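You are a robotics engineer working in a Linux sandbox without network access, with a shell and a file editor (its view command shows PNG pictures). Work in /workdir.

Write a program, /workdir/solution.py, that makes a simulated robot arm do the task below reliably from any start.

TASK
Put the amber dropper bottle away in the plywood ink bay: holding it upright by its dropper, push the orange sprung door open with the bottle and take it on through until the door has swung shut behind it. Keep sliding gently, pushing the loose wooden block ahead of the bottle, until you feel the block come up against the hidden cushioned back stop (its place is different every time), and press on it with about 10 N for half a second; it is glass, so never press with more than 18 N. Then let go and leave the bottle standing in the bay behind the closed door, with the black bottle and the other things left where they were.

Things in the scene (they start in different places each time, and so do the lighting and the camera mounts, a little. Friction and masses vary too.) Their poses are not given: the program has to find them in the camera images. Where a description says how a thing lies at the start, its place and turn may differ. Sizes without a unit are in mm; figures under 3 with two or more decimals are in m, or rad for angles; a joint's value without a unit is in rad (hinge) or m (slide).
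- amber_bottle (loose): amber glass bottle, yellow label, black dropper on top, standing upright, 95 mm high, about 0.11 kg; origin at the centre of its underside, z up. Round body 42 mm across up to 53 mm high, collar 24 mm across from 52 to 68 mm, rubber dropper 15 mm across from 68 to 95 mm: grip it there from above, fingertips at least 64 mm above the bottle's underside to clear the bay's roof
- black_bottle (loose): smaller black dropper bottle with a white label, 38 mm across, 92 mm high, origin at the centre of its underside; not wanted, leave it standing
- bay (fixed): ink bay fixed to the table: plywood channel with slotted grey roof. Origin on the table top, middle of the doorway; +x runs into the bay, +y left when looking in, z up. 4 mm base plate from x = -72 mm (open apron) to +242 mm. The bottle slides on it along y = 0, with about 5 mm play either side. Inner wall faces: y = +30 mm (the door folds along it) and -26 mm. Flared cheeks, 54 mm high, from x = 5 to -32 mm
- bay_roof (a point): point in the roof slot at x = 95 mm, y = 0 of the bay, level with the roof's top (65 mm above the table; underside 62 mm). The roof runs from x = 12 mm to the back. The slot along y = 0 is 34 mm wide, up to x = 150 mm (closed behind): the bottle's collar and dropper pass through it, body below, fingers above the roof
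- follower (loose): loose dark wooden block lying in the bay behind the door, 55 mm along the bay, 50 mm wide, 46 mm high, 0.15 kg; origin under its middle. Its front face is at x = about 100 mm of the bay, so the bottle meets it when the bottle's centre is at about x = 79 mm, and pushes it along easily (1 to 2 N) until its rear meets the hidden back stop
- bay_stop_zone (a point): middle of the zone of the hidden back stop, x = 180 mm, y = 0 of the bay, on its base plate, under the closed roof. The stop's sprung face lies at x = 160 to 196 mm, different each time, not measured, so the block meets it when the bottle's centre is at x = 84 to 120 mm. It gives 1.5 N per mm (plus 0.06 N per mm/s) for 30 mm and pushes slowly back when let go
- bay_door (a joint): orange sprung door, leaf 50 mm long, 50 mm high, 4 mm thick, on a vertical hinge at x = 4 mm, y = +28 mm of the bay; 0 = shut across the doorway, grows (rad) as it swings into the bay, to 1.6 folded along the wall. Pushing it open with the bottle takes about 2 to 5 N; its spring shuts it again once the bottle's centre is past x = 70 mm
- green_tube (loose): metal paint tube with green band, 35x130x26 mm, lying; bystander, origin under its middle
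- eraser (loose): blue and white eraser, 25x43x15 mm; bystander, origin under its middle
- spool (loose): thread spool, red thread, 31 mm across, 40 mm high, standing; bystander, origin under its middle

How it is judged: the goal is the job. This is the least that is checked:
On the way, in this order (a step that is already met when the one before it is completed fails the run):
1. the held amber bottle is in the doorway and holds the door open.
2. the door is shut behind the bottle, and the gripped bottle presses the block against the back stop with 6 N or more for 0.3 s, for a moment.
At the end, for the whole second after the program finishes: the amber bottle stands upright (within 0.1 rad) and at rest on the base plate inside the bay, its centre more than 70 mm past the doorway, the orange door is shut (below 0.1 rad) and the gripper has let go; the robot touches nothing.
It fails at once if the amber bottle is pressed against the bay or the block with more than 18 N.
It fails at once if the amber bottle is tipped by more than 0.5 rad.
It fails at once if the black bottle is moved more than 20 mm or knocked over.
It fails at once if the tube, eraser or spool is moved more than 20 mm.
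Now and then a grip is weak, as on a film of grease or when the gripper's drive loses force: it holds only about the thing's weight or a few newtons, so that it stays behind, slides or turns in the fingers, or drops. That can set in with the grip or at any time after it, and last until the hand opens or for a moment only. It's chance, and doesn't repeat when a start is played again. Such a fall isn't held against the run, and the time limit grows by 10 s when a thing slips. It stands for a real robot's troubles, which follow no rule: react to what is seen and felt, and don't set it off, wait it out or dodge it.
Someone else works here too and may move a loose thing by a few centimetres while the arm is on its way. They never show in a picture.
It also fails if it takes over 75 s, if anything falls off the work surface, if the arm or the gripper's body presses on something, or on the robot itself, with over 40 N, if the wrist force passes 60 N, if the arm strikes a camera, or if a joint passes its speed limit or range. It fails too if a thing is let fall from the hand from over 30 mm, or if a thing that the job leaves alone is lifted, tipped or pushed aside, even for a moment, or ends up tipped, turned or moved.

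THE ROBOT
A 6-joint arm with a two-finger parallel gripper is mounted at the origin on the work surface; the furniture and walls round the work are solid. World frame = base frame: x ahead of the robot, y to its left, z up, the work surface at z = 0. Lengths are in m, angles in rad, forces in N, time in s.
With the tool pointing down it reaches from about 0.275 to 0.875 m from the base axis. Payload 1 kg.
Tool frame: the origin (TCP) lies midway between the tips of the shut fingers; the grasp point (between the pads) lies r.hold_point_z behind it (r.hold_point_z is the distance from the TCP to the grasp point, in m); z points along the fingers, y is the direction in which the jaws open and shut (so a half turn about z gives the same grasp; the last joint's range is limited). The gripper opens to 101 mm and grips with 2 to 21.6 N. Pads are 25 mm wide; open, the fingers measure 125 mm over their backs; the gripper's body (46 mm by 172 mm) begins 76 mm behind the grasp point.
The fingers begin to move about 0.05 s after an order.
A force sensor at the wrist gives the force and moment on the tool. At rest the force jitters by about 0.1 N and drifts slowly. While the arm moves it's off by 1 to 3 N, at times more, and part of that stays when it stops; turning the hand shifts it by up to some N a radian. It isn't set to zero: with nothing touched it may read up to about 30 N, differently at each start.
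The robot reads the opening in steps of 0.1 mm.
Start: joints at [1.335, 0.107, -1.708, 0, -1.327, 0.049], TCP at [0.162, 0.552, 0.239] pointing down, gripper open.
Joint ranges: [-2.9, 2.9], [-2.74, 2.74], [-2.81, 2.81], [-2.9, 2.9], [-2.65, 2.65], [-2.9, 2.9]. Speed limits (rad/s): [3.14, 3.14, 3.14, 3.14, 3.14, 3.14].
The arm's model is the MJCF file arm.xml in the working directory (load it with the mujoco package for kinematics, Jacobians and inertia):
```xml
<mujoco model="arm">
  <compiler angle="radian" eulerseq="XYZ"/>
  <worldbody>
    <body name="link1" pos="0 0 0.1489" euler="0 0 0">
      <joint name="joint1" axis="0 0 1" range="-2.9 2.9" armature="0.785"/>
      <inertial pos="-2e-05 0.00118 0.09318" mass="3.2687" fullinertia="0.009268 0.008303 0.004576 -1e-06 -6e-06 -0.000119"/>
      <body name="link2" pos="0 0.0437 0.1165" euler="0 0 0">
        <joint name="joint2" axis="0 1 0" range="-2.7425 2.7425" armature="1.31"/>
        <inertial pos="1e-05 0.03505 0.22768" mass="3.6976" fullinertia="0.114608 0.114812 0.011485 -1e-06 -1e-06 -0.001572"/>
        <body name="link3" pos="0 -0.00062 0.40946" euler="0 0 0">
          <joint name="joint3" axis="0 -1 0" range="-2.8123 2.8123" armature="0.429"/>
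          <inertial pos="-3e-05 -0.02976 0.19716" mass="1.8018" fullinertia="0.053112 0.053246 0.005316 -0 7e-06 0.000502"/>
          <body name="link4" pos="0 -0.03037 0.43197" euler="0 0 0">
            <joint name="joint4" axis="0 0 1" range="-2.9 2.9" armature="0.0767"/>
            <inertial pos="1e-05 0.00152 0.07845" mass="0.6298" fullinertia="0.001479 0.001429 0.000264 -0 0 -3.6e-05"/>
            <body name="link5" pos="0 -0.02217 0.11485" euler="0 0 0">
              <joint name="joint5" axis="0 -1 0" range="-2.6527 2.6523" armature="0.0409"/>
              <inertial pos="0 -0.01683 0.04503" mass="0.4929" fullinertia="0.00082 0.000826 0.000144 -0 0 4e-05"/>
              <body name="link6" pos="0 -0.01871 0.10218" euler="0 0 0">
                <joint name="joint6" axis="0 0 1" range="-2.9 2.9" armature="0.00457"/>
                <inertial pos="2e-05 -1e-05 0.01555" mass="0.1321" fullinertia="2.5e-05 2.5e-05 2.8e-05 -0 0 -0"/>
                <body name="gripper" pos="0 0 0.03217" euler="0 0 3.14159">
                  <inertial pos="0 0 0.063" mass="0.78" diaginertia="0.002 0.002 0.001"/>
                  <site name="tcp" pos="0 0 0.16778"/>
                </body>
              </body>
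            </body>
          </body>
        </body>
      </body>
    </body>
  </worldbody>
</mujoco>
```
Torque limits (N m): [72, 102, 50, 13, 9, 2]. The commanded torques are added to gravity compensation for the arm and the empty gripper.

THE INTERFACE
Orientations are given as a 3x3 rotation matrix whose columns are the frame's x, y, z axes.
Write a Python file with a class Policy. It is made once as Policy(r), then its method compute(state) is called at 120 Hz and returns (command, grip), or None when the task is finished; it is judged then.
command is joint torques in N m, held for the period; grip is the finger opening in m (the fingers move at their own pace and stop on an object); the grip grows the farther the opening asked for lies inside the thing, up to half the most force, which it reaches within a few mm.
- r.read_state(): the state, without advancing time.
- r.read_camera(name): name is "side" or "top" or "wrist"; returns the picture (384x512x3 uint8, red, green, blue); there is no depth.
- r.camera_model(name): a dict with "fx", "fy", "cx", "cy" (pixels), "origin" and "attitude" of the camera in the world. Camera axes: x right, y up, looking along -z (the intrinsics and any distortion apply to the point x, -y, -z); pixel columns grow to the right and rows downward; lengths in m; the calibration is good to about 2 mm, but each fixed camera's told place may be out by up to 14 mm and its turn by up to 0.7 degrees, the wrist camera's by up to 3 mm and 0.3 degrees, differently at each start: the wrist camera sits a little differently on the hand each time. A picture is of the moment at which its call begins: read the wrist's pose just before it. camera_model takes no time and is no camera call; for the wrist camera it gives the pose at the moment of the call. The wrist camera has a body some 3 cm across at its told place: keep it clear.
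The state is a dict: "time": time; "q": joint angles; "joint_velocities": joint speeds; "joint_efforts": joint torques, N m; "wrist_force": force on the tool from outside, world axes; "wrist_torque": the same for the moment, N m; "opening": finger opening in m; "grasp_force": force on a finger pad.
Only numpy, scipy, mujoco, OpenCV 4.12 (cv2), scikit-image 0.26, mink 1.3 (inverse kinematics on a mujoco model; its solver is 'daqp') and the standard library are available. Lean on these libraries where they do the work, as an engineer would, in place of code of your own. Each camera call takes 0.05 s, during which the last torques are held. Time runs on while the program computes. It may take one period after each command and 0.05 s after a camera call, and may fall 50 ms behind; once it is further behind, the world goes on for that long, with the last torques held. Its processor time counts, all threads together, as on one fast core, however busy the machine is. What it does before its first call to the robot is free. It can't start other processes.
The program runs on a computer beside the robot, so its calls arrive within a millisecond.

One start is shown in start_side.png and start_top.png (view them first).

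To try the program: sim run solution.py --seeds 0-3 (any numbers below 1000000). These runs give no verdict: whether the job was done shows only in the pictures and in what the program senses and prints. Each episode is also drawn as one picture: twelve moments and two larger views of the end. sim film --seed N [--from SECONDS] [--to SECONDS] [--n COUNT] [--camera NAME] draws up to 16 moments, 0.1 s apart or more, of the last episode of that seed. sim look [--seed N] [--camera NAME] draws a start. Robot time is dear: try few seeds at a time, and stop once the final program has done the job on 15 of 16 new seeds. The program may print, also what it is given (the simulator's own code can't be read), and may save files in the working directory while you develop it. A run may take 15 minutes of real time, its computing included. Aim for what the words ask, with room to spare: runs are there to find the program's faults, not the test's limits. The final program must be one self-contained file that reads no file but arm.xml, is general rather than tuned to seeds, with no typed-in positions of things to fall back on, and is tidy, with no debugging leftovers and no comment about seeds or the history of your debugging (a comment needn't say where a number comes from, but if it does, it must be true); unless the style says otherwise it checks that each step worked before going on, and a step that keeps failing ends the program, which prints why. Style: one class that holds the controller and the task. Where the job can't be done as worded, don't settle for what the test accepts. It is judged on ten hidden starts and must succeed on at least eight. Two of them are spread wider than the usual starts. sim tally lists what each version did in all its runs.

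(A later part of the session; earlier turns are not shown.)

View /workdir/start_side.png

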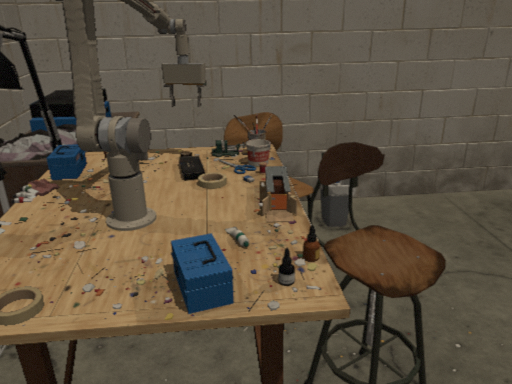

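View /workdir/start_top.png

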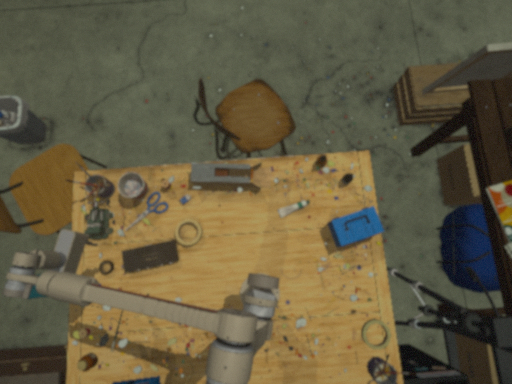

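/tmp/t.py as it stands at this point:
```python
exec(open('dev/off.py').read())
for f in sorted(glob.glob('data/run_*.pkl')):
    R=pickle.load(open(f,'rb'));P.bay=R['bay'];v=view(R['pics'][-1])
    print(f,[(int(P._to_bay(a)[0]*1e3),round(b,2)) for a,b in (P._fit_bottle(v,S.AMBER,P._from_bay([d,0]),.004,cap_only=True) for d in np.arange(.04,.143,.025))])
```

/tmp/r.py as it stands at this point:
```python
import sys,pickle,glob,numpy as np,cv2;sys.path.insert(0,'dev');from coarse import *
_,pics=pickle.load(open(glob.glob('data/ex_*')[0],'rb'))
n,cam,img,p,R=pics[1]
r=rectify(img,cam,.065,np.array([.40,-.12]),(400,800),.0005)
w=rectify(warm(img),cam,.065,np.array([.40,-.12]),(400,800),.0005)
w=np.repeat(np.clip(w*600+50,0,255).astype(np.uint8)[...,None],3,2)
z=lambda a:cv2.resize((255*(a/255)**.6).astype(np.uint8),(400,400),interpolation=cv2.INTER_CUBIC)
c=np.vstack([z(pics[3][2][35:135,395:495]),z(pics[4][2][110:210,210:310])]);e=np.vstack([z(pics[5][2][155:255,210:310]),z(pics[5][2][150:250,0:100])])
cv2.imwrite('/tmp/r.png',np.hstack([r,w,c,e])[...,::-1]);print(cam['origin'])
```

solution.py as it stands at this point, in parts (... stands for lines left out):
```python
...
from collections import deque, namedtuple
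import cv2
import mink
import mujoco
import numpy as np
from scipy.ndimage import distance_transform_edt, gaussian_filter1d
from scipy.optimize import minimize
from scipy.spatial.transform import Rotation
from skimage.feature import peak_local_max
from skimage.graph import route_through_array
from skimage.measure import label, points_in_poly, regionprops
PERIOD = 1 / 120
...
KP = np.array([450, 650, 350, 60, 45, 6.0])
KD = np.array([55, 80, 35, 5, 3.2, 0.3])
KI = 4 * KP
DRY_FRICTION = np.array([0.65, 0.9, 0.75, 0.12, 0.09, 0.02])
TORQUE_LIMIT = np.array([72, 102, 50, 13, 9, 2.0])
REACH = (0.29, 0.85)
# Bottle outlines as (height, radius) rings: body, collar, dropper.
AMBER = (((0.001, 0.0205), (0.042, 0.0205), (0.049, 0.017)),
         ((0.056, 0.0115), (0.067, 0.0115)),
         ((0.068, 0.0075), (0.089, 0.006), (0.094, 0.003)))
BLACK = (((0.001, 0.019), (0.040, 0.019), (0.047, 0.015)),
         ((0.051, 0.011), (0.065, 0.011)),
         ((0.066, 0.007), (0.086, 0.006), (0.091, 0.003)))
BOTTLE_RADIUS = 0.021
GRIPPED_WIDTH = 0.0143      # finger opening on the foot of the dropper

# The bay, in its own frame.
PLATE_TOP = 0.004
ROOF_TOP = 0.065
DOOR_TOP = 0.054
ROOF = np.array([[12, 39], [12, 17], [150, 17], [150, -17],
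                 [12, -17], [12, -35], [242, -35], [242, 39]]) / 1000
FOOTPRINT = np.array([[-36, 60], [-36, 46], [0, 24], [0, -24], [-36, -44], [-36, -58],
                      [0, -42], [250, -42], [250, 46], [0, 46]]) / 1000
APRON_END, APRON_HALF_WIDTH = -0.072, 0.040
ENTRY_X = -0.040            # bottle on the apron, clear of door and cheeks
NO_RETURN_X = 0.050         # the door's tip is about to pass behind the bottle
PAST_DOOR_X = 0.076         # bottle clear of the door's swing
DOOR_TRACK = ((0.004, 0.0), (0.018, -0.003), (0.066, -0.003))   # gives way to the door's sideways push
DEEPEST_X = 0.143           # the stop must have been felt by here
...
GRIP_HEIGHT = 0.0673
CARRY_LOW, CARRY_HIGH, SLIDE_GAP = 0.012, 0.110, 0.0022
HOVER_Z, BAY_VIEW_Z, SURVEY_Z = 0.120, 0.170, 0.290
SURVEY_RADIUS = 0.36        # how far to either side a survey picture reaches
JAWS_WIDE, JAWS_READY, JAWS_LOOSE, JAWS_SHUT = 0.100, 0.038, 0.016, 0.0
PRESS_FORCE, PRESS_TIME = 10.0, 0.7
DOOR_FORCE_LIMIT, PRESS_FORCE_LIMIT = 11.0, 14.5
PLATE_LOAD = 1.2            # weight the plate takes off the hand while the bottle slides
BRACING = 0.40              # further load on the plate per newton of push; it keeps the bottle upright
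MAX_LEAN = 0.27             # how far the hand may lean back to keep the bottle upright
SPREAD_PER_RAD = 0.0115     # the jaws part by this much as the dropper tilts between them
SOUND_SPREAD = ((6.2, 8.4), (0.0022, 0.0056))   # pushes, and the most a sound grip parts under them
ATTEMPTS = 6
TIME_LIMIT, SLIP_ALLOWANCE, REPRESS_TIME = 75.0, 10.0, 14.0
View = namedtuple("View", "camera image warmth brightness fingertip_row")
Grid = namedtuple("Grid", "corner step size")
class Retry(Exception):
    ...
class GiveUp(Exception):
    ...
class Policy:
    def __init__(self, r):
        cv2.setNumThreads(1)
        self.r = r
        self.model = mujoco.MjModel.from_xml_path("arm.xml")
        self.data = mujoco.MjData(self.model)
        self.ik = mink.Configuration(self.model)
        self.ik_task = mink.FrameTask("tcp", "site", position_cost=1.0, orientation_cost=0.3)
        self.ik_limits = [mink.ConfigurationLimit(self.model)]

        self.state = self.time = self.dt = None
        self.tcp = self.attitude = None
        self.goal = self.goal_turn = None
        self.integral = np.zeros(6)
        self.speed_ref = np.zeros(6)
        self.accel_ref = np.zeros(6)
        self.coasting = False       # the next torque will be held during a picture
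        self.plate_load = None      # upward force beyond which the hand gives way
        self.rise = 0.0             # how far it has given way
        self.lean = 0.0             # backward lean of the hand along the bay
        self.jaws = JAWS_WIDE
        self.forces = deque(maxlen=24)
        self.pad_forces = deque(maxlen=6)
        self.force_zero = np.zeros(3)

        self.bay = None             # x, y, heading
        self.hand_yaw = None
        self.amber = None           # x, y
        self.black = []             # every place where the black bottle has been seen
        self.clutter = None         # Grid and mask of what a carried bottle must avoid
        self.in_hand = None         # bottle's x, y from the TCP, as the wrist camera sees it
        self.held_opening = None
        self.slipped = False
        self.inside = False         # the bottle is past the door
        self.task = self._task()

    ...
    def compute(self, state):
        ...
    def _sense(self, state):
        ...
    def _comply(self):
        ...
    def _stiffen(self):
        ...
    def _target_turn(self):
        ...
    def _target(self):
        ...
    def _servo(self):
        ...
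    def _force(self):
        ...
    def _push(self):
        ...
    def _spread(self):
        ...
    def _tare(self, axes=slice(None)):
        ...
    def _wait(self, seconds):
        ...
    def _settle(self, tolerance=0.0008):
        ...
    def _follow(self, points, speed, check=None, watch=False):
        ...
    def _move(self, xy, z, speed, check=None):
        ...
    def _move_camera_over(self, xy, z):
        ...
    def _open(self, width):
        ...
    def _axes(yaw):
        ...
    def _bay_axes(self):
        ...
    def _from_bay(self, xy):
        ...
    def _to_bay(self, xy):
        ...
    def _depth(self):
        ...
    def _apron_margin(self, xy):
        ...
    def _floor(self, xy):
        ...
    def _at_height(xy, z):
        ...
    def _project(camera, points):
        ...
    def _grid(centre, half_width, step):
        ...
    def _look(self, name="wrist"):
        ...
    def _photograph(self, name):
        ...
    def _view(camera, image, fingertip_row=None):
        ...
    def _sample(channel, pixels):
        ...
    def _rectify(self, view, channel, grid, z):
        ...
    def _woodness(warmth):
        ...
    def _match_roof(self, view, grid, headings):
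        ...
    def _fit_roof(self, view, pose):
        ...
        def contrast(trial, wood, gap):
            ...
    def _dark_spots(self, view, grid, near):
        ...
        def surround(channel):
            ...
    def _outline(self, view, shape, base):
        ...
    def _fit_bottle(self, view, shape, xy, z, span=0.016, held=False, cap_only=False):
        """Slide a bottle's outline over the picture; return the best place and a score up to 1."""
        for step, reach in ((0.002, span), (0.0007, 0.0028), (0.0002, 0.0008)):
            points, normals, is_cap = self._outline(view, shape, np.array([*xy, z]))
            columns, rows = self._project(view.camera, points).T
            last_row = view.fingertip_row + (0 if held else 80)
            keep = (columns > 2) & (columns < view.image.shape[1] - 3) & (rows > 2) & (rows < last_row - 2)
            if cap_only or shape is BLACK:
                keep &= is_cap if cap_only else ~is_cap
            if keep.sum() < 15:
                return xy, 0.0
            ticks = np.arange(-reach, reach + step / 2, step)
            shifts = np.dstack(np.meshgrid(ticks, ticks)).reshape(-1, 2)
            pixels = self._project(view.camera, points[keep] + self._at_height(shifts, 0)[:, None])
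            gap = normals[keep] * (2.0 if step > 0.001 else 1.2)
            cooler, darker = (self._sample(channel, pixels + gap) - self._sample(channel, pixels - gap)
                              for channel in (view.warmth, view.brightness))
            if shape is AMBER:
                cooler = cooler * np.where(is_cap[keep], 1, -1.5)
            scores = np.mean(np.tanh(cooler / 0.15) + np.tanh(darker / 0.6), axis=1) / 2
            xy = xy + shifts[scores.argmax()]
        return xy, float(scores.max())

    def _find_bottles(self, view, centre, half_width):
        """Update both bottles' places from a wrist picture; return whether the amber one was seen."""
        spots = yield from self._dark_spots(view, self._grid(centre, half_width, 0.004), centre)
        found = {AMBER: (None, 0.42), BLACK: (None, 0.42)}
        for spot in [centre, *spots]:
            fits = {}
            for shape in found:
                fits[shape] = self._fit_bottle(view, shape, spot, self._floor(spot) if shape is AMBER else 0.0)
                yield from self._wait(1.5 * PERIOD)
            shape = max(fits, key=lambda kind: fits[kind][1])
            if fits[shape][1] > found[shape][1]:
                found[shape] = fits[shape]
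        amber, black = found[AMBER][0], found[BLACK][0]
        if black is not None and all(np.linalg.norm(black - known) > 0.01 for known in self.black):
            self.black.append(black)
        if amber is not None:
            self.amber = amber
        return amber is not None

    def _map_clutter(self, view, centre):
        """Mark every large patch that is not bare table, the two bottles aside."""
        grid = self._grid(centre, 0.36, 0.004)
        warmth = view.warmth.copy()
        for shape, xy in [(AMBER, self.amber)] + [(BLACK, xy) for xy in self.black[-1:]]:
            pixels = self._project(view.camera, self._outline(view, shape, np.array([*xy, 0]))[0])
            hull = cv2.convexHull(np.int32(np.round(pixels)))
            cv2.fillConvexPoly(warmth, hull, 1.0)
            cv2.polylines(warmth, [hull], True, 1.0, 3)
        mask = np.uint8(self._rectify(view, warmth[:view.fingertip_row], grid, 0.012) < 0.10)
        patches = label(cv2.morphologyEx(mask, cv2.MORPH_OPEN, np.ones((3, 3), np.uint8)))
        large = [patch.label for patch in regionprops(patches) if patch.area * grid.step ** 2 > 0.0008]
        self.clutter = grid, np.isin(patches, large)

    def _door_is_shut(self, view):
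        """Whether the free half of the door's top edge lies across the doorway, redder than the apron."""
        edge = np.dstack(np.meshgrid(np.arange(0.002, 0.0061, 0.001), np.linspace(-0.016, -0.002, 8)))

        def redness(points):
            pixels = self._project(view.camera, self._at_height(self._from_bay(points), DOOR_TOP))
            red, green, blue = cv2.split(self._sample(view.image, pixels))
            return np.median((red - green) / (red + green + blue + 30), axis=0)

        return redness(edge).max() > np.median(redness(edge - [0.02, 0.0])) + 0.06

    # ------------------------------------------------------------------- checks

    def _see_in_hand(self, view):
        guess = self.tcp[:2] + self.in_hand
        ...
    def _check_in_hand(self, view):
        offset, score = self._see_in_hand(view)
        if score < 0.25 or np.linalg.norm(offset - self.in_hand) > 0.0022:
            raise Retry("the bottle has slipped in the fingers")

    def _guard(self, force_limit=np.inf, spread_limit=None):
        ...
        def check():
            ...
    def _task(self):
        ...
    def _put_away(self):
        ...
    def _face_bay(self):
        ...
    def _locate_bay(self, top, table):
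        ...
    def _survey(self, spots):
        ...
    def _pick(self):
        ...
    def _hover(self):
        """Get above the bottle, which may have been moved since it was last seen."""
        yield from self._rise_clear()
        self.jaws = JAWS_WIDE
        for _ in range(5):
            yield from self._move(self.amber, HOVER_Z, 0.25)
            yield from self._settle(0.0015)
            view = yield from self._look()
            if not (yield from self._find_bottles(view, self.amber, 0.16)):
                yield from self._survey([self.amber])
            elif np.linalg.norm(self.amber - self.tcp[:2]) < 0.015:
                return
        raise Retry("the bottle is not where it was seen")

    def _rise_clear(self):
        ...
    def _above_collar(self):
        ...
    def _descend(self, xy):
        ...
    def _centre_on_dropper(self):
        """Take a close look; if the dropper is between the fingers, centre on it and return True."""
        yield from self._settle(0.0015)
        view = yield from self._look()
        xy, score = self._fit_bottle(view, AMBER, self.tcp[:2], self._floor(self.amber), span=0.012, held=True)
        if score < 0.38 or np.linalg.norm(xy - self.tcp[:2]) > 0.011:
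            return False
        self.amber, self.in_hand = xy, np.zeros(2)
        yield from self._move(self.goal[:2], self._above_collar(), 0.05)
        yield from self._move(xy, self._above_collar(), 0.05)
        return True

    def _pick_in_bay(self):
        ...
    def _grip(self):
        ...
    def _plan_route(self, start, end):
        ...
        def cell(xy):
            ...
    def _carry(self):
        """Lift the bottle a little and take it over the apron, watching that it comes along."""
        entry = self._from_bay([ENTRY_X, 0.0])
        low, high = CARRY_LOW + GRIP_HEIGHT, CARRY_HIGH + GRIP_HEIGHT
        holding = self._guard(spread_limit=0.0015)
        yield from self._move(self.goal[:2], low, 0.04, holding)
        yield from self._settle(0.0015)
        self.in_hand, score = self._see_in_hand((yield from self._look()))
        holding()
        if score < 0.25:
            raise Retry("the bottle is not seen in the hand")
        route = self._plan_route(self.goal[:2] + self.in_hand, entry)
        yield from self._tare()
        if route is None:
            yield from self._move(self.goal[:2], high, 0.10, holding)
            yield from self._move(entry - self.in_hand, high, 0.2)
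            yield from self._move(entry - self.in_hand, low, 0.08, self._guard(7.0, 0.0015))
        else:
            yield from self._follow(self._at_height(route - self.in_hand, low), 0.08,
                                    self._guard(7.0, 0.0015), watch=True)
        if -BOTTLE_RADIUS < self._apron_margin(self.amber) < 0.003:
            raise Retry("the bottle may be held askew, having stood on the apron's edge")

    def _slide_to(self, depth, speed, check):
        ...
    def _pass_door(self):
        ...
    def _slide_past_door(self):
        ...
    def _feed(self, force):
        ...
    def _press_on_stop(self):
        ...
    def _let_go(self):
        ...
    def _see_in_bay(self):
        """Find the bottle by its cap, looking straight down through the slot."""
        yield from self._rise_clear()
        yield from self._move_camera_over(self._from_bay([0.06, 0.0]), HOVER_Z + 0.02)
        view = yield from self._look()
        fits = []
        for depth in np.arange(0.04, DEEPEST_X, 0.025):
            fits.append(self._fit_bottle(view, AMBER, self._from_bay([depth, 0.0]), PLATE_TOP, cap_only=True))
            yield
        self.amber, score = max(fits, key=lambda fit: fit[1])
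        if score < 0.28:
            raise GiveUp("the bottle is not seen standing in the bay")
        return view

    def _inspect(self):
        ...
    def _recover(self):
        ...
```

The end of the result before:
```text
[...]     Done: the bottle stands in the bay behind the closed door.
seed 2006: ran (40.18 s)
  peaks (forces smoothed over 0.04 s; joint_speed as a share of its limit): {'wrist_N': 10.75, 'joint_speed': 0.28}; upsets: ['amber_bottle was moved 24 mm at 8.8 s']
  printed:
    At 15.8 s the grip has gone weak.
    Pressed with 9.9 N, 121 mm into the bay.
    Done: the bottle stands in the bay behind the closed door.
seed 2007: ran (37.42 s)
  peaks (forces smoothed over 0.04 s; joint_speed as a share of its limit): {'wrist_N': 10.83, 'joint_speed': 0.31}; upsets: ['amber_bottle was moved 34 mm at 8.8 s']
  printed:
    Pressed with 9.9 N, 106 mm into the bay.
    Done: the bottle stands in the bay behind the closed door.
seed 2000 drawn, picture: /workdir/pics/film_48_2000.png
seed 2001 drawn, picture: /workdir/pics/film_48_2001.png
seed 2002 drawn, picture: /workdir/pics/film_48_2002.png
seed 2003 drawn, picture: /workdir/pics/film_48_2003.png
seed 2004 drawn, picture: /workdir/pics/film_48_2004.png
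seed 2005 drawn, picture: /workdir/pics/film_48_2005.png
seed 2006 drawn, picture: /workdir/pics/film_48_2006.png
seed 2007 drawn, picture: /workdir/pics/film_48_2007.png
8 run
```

```bash
cd /workdir; cat solution.py dev/wrap.txt | sed 's/s.time>74.5/s.time>11.5/' > dev/logged.py; sim run dev/logged.py --seeds 2000; cat > /tmp/t.py <<'E'
exec(open('dev/off.py').read())
import os
f=sorted(glob.glob('data/run_*.pkl'),key=os.path.getmtime)[-1];R=pickle.load(open(f,'rb'));P.bay=R['bay'];ims=[]
for p in R['pics'][3:5]:
    v=view(p);a=R['amber'];print(p[5],p[3],a,run(P._dark_spots(v,P._grid(a,.16,.004),a)))
    print([P._fit_bottle(v,k,a,0) for k in (S.AMBER,S.BLACK)])
    ims.append(np.hstack([cv2.resize(p[2],(673,505)),overlay(v,S.AMBER,P._fit_bottle(v,S.AMBER,a,0)[0],0),np.repeat(cv2.resize(np.clip(v.warmth*600+50,0,255).astype(np.uint8),(673,505))[...,None],3,2)]))
cv2.imwrite('/tmp/r.png',np.vstack(ims)[...,::-1])
E
python /tmp/t.py
```

View /tmp/r.png

```text
seed 2000: ran (12.81 s)
  peaks (forces smoothed over 0.04 s; joint_speed as a share of its limit): {'wrist_N': 1.61, 'joint_speed': 0.27}; upsets: ['amber_bottle was moved 18 mm at 6.4 s']
  printed:
    DEV TIMEOUT
    log 4052 blacks 1 bay [0.466 0.035 1.668] in_hand None held None
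seed 2000 drawn, picture: /workdir/pics/film_49_2000.png
1 run
7.5833 [ 0.3912 -0.0778  0.2898] [ 0.445  -0.1464] [[ 0.445  -0.1424]
 [ 0.401  -0.1544]
 [ 0.393  -0.1144]
 [ 0.313  -0.0584]
 [ 0.461  -0.2544]
 [ 0.397  -0.0384]
 [ 0.541  -0.0264]]
[(array([ 0.445 , -0.1464]), 0.6317196377807892), (array([ 0.4424, -0.1442]), 0.22230999171733856)]
9.6167 [ 0.4449 -0.1461  0.1202] [ 0.445  -0.1464] [[ 0.449  -0.1544]
 [ 0.401  -0.2464]
 [ 0.453  -0.1784]
 [ 0.457  -0.2024]
 [ 0.581  -0.0584]
 [ 0.377  -0.0464]
 [ 0.397  -0.1184]
 [ 0.477  -0.1064]
 [ 0.369  -0.2824]
 [ 0.333  -0.1024]]
[(array([ 0.4443, -0.1462]), 0.303009707874972), (array([ 0.4381, -0.1527]), 0.10602442920207977)]
```

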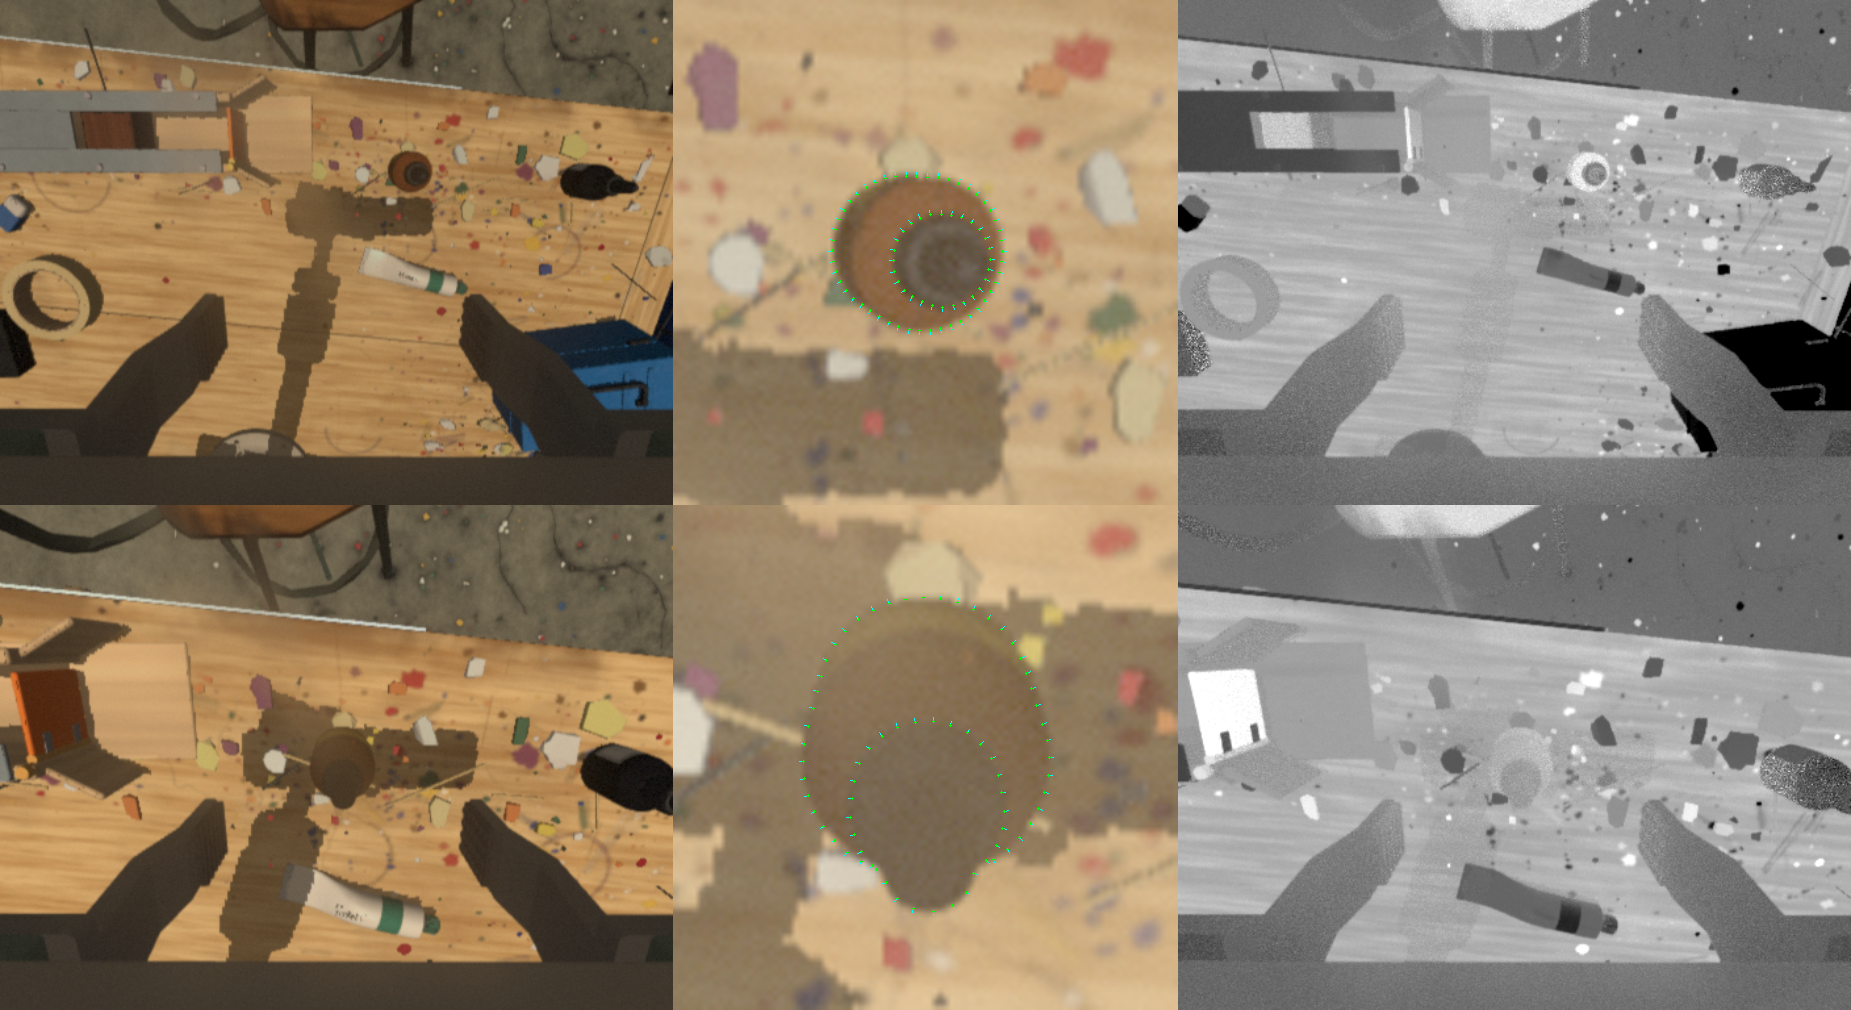

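```bash
cd /workdir; sed -i 's|np.tanh(cooler / 0.15) + np.tanh(darker / 0.6)|np.tanh(cooler / EDGE_WARMTH) + np.tanh(darker / EDGE_BRIGHTNESS)|; s|^BOTTLE_RADIUS = 0.021|EDGE_WARMTH, EDGE_BRIGHTNESS = 0.15, 0.6    # steps across an outline that count as a clear edge\nBOTTLE_RADIUS = 0.021|' solution.py; cat > /tmp/t.py <<'E'
exec(open('dev/off.py').read())
np.set_printoptions(precision=2)
rng=np.random.default_rng(0);D=[]
def haze(p):
    a=p[2].astype(np.float32);return (p[0],p[1],np.clip(.4*a+.6*np.array([100,78,50])+rng.normal(0,1.5,a.shape),0,255),*p[3:])
for f in sorted(glob.glob('data/run_*.pkl')):
    R=pickle.load(open(f,'rb'));P.bay=R['bay'];W=[p for p in R['pics'] if p[0]=='wrist'];real='4052' in f
    n={'survey':0,'hover':0,'close':0,'held':0,'bay':0}
    for p in W:
        z=p[3][2];x=P._to_bay(p[3][:2])[0];v=view(p);P.black=[]
        kind='survey' if z>.27 else 'hover' if .115<z<.125 and x<0 else 'close' if z<.074 and x<-.08 else 'held' if .077<z<.082 and x<0 else 'bay' if .135<z<.145 else None
        if not kind or n[kind]>0:continue
        n[kind]+=1;kw={};z0=0;sp=[];bl=None
        if kind in('survey','hover'):
            c=R['clutter'][0][0]+.36 if kind=='survey' else p[3][:2]
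            if not run(P._find_bottles(v,c,.36 if kind=='survey' else .16)):P.amber=p[3][:2]
            t=P.amber;sp=[s for s in run(P._dark_spots(v,P._grid(c,.36 if kind=='survey' else .16,.004),c)) if np.linalg.norm(s-t)>.03];bl=R['black'] if not isinstance(R['black'],list) else R['black'][0]
        elif kind=='bay':
            kw=dict(cap_only=True);z0=.004;t=max((P._fit_bottle(v,S.AMBER,P._from_bay([d,0]),z0,**kw) for d in np.arange(.04,.143,.025)),key=lambda a:a[1])[0];sp=[t+P._bay_axes()[0]*d for d in(-.06,-.04,-.028,.028)]
        else:
            kw=dict(held=True,span=.012);z0=0 if kind=='close' else z-.0673;t=P._fit_bottle(v,S.AMBER,p[3][:2],z0,**kw)[0];sp=[t+.026*P._axes(a)[0] for a in np.arange(6)]
        for hz,vv in ((2 if real else 0,v),(1,view(haze(p))))[:1 if real else 2]:D.append((kind,hz,vv,t,z0,kw,sp,bl))
for w,b in((.15,.6),(.06,.25),(.04,.15),(.025,.1)):
    S.EDGE_WARMTH,S.EDGE_BRIGHTNESS=w,b;print(w,b)
    for K in n:
        T={0:[],1:[],2:[]};F=[];E=[];BT=[];BF=[0]
        for kind,hz,v,t,z0,kw,sp,bl in D:
            if kind!=K:continue
            xy,s=P._fit_bottle(v,S.AMBER,t+.003,z0,**kw);T[hz].append(s);E.append(np.linalg.norm(xy-t)*1e3)
            F+=[q[1] for q in (P._fit_bottle(v,S.AMBER,s,z0,**kw) for s in sp) if np.linalg.norm(q[0]-t)>.006]
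            if bl is not None:
                if K=='survey':BT.append(P._fit_bottle(v,S.BLACK,bl,0)[1]);BF.append(0)
                BF+=[P._fit_bottle(v,S.BLACK,s,0)[1] for s in sp if np.linalg.norm(s-bl)>.04]
                if P._fit_bottle(v,S.BLACK,t,0)[1]>s: print('   amber taken for black',K,hz)
        print('  ',K,'true',min(T[0]).__round__(2),'haze',round(min(T[1]),2),'real',np.array(T[2]),'false',np.sort(F)[-3:],'err',np.sort(E)[-2:],'black',np.sort(BT)[:2],np.sort(BF)[-3:])
E
python /tmp/t.py
```

```text
0.15 0.6
   survey true 0.56 haze 0.24 real [0.63] false [0.3  0.3  0.33] err [0.41 0.41] black [0.22 0.26] [0.46 0.46 0.47]
   hover true 0.57 haze 0.26 real [0.3] false [0.24 0.26 0.26] err [0.32 0.51] black [] [0.35 0.36 0.37]
   close true 0.49 haze 0.2 real [] false [0.26 0.27 0.29] err [0.5  0.51] black [] [0]
   held true 0.49 haze 0.19 real [] false [0.19 0.2  0.21] err [0.78 0.86] black [] [0]
   bay true 0.39 haze 0.12 real [] false [0.15 0.18 0.18] err [0.32 0.32] black [] [0]
0.06 0.25
   survey true 0.75 haze 0.46 real [0.89] false [0.41 0.44 0.44] err [0.61 1.4 ] black [0.39 0.41] [0.62 0.64 0.64]
   hover true 0.82 haze 0.49 real [0.52] false [0.35 0.36 0.39] err [0.51 0.51] black [] [0.49 0.5  0.51]
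   close true 0.78 haze 0.44 real [] false [0.35 0.4  0.4 ] err [0.36 0.51] black [] [0]
   held true 0.78 haze 0.42 real [] false [0.32 0.32 0.33] err [0.76 0.94] black [] [0]
   bay true 0.64 haze 0.26 real [] false [0.28 0.29 0.32] err [0.32 0.32] black [] [0]
0.04 0.15
   survey true 0.79 haze 0.58 real [0.95] false [0.45 0.48 0.5 ] err [0.81 1.5 ] black [0.43 0.52] [0.68 0.68 0.7 ]
   hover true 0.89 haze 0.62 real [0.63] false [0.4  0.45 0.46] err [0.41 0.51] black [] [0.55 0.56 0.57]
   close true 0.87 haze 0.58 real [] false [0.4  0.46 0.47] err [0.51 0.51] black [] [0]
   held true 0.88 haze 0.56 real [] false [0.39 0.4  0.41] err [0.73 1.28] black [] [0]
   bay true 0.46 haze 0.36 real [] false [0.3  0.31 0.34] err [0.32 5.49] black [] [0]
0.025 0.1
   survey true 0.81 haze 0.65 real [0.98] false [0.49 0.51 0.53] err [1.12 1.5 ] black [0.46 0.6 ] [0.71 0.72 0.74]
   hover true 0.91 haze 0.72 real [0.74] false [0.47 0.49 0.55] err [0.71 0.85] black [] [0.58 0.61 0.64]
   close true 0.92 haze 0.71 real [] false [0.44 0.47 0.59] err [0.61 0.7 ] black [] [0]
   held true 0.93 haze 0.69 real [] false [0.43 0.46 0.46] err [0.92 1.28] black [] [0]
   bay true 0.63 haze 0.48 real [] false [0.35 0.36 0.39] err [0.42 1.41] black [] [0]
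```

```bash
cd /workdir; python - <<'E'
s=open('solution.py').read()
def rep(a,b):
    global s
    assert s.count(a)==1,(s.count(a),a)
    s=s.replace(a,b)
rep("= 0.15, 0.6    # steps across an outline that count as a clear edge\n","= 0.045, 0.18     # steps across an outline that count as an edge, even in haze\nSURE_FIT, LIKELY_FIT = 0.48, 0.36       # outline scores: for finding a bottle, for confirming an expected one\n")
a=s.index("        found = {AMBER");b=s.index("    def _map_clutter")
s=s[:a]+'''        best = SURE_FIT
        for spot in [centre, *spots]:
            amber, amber_score = self._fit_bottle(view, AMBER, spot, self._floor(spot))
            yield
            black, black_score = self._fit_bottle(view, BLACK, spot, 0.0)
            yield
            if amber_score > max(best, black_score):
                self.amber, best = amber, amber_score
            elif black_score > max(SURE_FIT, amber_score):
                if all(np.linalg.norm(black - known) > 0.01 for known in self.black):
                    self.black.append(black)
        return best > SURE_FIT

'''+s[b:]
rep("for xy in self.black[-1:]]","for xy in self.black]")
rep("where the black bottle has been seen","where the black bottle seems to stand")
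rep("the two bottles aside","the bottles aside")
rep("if score < 0.25 or np","if score < LIKELY_FIT or np")
rep("if score < 0.25:","if score < LIKELY_FIT:")
rep("if score < 0.38 or","if score < SURE_FIT or")
rep("if score < 0.28:","if score < LIKELY_FIT:")
open('solution.py','w').write(s)
E
sed -i 's/for w,b in((.15.*/for w,b in((.045,.18),):/' /tmp/t.py; python /tmp/t.py
cat > /tmp/u.py <<'E'
exec(open('dev/off.py').read())
ims=[]
for f in sorted(glob.glob('data/run_*.pkl')):
    R=pickle.load(open(f,'rb'));P.bay=R['bay'];P.amber=None;P.black=[]
    v=view([p for p in R['pics'] if p[0]=='wrist' and p[3][2]>.27][0]);g=S.Grid(*R['clutter'][0]);c=g.corner+.36
    run(P._find_bottles(v,c,.36));P._map_clutter(v,c);n=len(P.black)
    for p in [p for p in R['pics'] if p[0]=='wrist' and .115<p[3][2]<.125][:1]: print(run(P._find_bottles(view(p),P.amber,.16)),end=' ')
    route=P._plan_route(P.amber,P._from_bay([S.ENTRY_X,0]))
    im=P._rectify(v,v.image,g,.012);im[P.clutter[1]]+=(90,0,60);im=cv2.resize(np.clip(im,0,255).astype(np.uint8),None,fx=2.5,fy=2.5);px=lambda a:np.int32((a-g.corner)/g.step*2.5+1)
    if route is not None:
        for q in route[::6]:cv2.circle(im,tuple(px(q)),13,(0,200,0))
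    for i,b in enumerate(P.black):cv2.circle(im,tuple(px(b)),13,(255,255,255) if i<n else (0,255,255),2)
    ims.append(im[:,110:330])
while len(ims)%9:ims.append(ims[0]*0)
cv2.imwrite('/tmp/r.png',np.vstack([np.hstack(ims[i:i+9]) for i in range(0,len(ims),9)])[...,::-1])
E
python /tmp/u.py
```

View /tmp/r.png

```text
0.045 0.18
   survey true 0.78 haze 0.54 real [0.94] false [0.44 0.47 0.48] err [1.14 2.22] black [0.42 0.48] [0.66 0.67 0.68]
   hover true 0.88 haze 0.58 real [0.6] false [0.38 0.43 0.43] err [0.51 0.51] black [] [0.53 0.53 0.55]
   close true 0.84 haze 0.54 real [] false [0.43 0.44 0.47] err [0.76 0.85] black [] [0]
   held true 0.85 haze 0.52 real [] false [0.38 0.4  0.41] err [1.02 1.44] black [] [0]
   bay true 0.44 haze 0.33 real [] false [0.33 0.35 0.37] err [0.51 5.49] black [] [0]
True True True True True True True True True True True True True True True True True True
```

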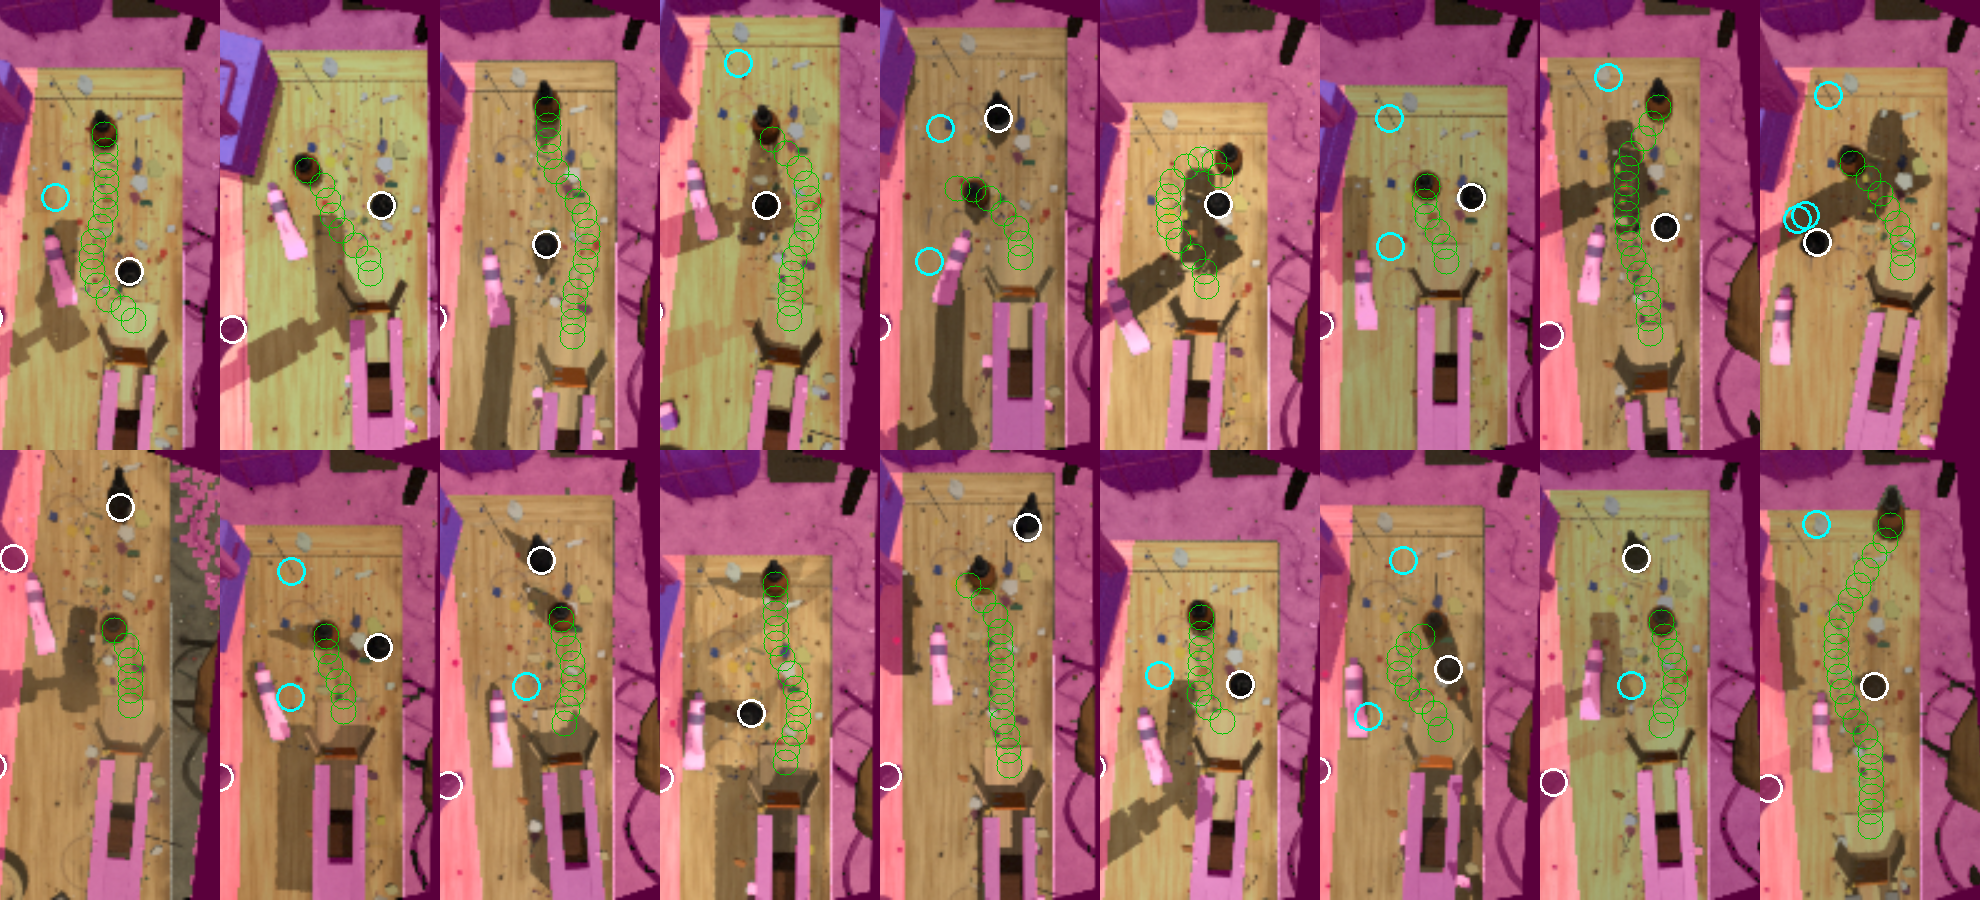

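```bash
cd /workdir; python - <<'E'
s=open('solution.py').read()
def rep(a,b):
    global s
    assert s.count(a)==1,(s.count(a),a)
    s=s.replace(a,b)
rep('''                if all(np.linalg.norm(black - known) > 0.01 for known in self.black):
''','''                among_fingers = self._project(view.camera, np.array([*black, 0.03]))[1] > view.fingertip_row
                if not among_fingers and all(np.linalg.norm(black - known) > 0.01 for known in self.black):
''')
rep('''        mask = np.uint8(self._rectify(view, warmth[:view.fingertip_row], grid, 0.012) < 0.10)
''','''        wood = np.median(self._rectify(view, view.warmth, self._grid(centre, 0.06, grid.step), 0.0))
        mask = np.uint8(self._rectify(view, warmth[:view.fingertip_row], grid, 0.012) < 0.5 * wood)
''')
rep("((0.002, span), (0.0007, 0.0028)","((0.0015, span), (0.0007, 0.0028)")
rep('''            amber, amber_score = self._fit_bottle(view, AMBER, spot, self._floor(spot))
            yield
''','''            amber, amber_score = self._fit_bottle(view, AMBER, spot, self._floor(spot))
            yield
''')
open('solution.py','w').write(s)
E
python /tmp/t.py; python /tmp/u.py
```

View /tmp/r.png

```text
0.045 0.18
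   survey true 0.78 haze 0.54 real [0.94] false [0.44 0.45 0.48] err [1.14 2.2 ] black [0.42 0.48] [0.66 0.67 0.68]
   hover true 0.87 haze 0.58 real [0.6] false [0.38 0.43 0.44] err [0.5  0.51] black [] [0.53 0.53 0.55]
   close true 0.84 haze 0.54 real [] false [0.36 0.38 0.47] err [0.73 0.89] black [] [0]
   held true 0.85 haze 0.51 real [] false [0.36 0.38 0.39] err [1.02 1.36] black [] [0]
   bay true 0.7 haze 0.33 real [] false [0.27 0.3  0.37] err [0.4  0.51] black [] [0]
True True True True True True True True True True True True True True True True True True
```

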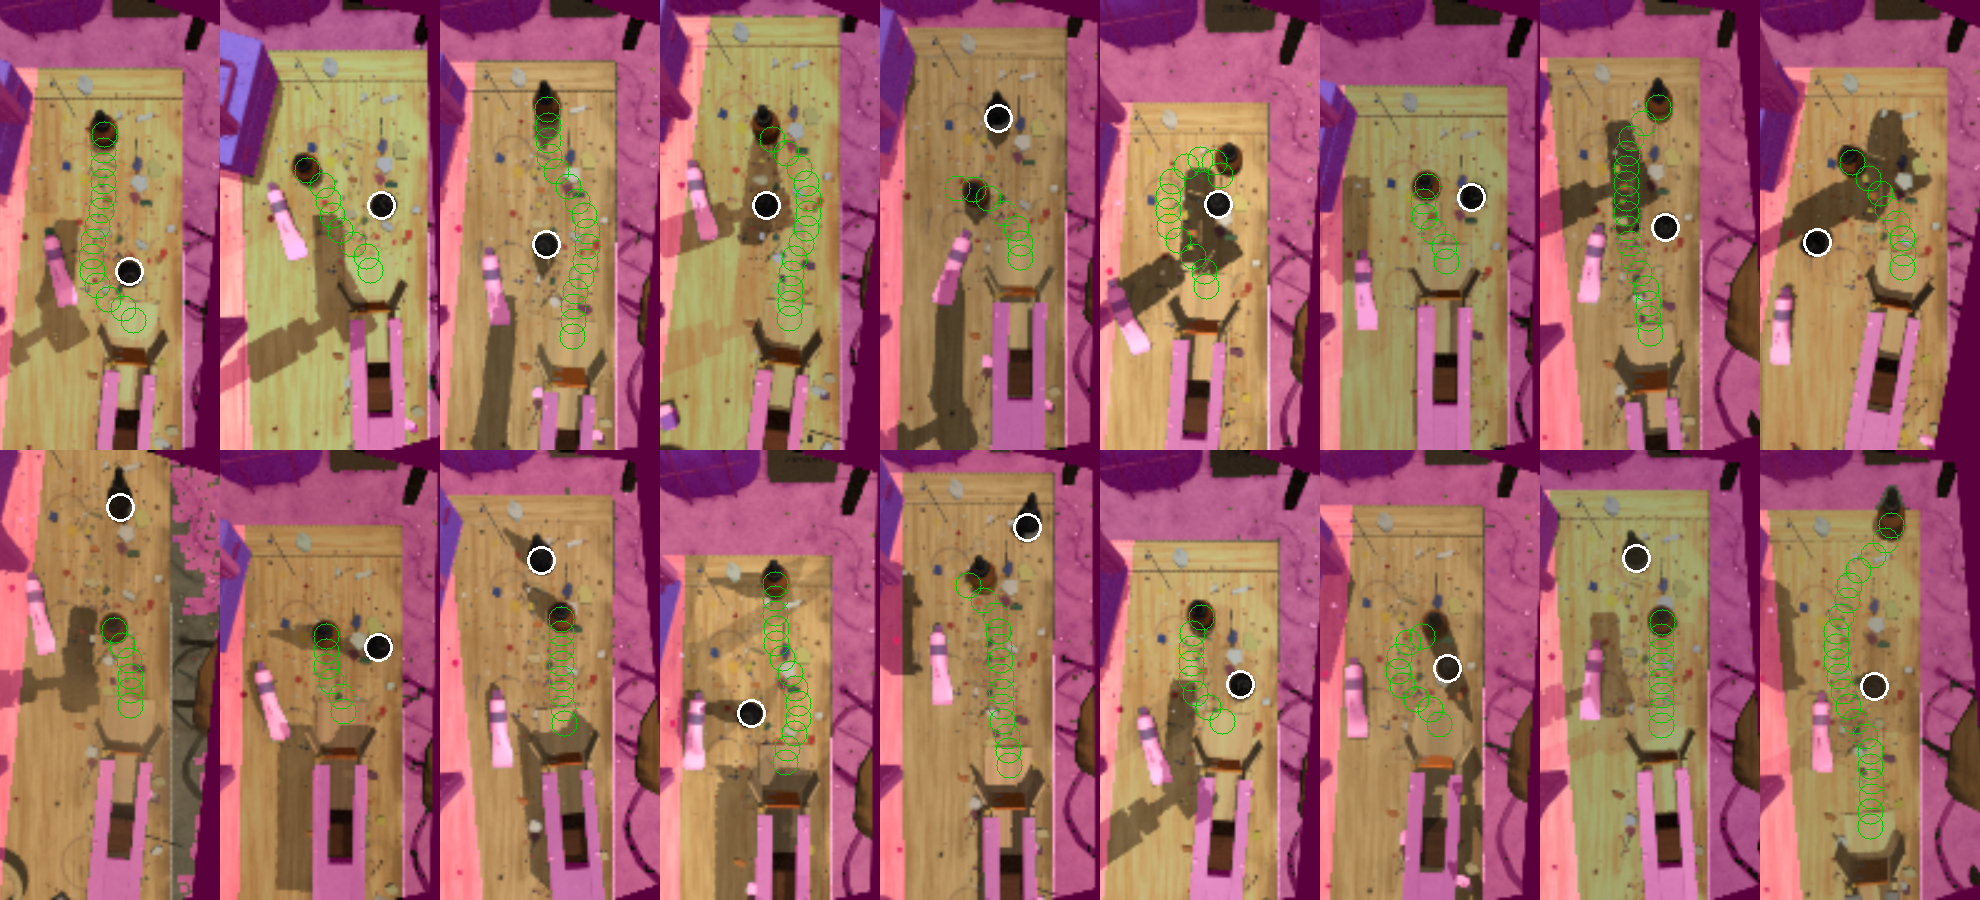

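```bash
cd /workdir; sed -i 's/< 0.5 \* wood/< 0.58 * wood/; s/raise Retry("the bottle is not where it was seen")/raise GiveUp("the bottle keeps not being where it was seen")/; s/\[0.02, 0.0\])) + 0.06/[0.02, 0.0])) + 0.045/' solution.py; sed -i 's/the bottle keeps not being where it was seen/a close look never finds the bottle where the survey saw it/' solution.py; python /tmp/u.py
cat > /tmp/v.py <<'E'
exec(open('dev/off.py').read())
rng=np.random.default_rng(0)
def haze(p,k):
    a=p[2].astype(np.float32);return (p[0],p[1],np.clip((1-k)*a+k*np.array([100,78,50])+rng.normal(0,1.5,a.shape),0,255),*p[3:])
for f in sorted(glob.glob('data/run_*.pkl')):
    R=pickle.load(open(f,'rb'));o=[]
    for k in (0,.4,.6):
        b,s0=run(P._match_roof(view(haze(R['pics'][0],k)),P._grid([0,0],.85,.005),np.radians(np.arange(0,360,8))))
        v=view(haze(R['pics'][1],k));P.bay=b
        p,_=run(P._match_roof(v,P._grid(P._from_bay([.1,0]),.24,.003),b[2]+np.linspace(-.16,.16,9)));p,c=run(P._fit_roof(v,p))
        o.append('top %.2f err %3.0f | c %.2f err %.1f'%(s0,np.linalg.norm((b-R['bay'])[:2])*1e3,c,np.linalg.norm((p-R['bay'])[:2])*1e3))
    print(*o,sep='   ||  ')
E
python /tmp/v.py
```

View /tmp/r.png

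```text
True True True True True True True True True True True True True True True True True True top 0.90 err  15 | c 0.97 err 0.1   ||  top 0.62 err  15 | c 0.66 err 0.2   ||  top 0.57 err 537 | c -0.00 err 875.0
top 0.86 err   9 | c 0.90 err 0.3   ||  top 0.62 err   9 | c 0.56 err 0.3   ||  top 0.58 err 495 | c 0.02 err 254.3
top 0.92 err  14 | c 0.95 err 0.1   ||  top 0.70 err  14 | c 0.76 err 0.1   ||  top 0.57 err 570 | c 0.00 err 908.6
top 0.85 err   9 | c 0.84 err 0.1   ||  top 0.57 err 594 | c 0.00 err 937.7   ||  top 0.57 err 580 | c -0.00 err 921.3
top 0.91 err  23 | c 0.93 err 0.1   ||  top 0.78 err  23 | c 0.73 err 0.1   ||  top 0.57 err 525 | c 0.01 err 420.0
top 0.96 err  12 | c 0.95 err 0.1   ||  top 0.72 err  12 | c 0.61 err 0.1   ||  top 0.58 err 460 | c 0.03 err 188.2
top 0.82 err  10 | c 0.93 err 0.2   ||  top 0.71 err  10 | c 0.70 err 0.2   ||  top 0.57 err 454 | c 0.02 err 202.7
top 0.86 err  14 | c 0.92 err 0.3   ||  top 0.66 err  14 | c 0.66 err 0.3   ||  top 0.58 err 557 | c 0.00 err 895.3
top 0.93 err   5 | c 0.95 err 0.2   ||  top 0.63 err   5 | c 0.59 err 0.2   ||  top 0.56 err 486 | c 0.04 err 211.3
top 0.94 err   9 | c 0.79 err 0.2   ||  top 0.62 err   9 | c 0.49 err 0.2   ||  top 0.58 err 623 | c 0.00 err 962.2
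top 0.91 err  22 | c 0.92 err 0.0   ||  top 0.57 err  22 | c 0.53 err 0.1   ||  top 0.56 err 464 | c 0.03 err 209.2
top 0.85 err  11 | c 0.96 err 0.2   ||  top 0.70 err  11 | c 0.70 err 0.2   ||  top 0.57 err 523 | c 0.00 err 857.7
top 0.84 err  21 | c 0.94 err 0.1   ||  top 0.62 err  19 | c 0.63 err 0.2   ||  top 0.57 err 1128 | c 0.00 err 1089.4
top 0.88 err  13 | c 0.92 err 0.2   ||  top 0.73 err  13 | c 0.64 err 0.3   ||  top 0.56 err 563 | c 0.00 err 902.3
top 0.94 err   4 | c 0.98 err 0.0   ||  top 0.78 err   4 | c 0.74 err 0.0   ||  top 0.58 err 474 | c 0.00 err 400.1
top 0.90 err  11 | c 0.92 err 0.2   ||  top 0.70 err  11 | c 0.58 err 0.2   ||  top 0.53 err 521 | c 0.00 err 856.5
top 0.75 err  10 | c 0.91 err 0.3   ||  top 0.68 err  10 | c 0.64 err 0.4   ||  top 0.58 err 527 | c -0.00 err 863.2
top 0.84 err  22 | c 0.90 err 0.1   ||  top 0.60 err  22 | c 0.56 err 0.2   ||  top 0.57 err 621 | c 0.00 err 957.4
```

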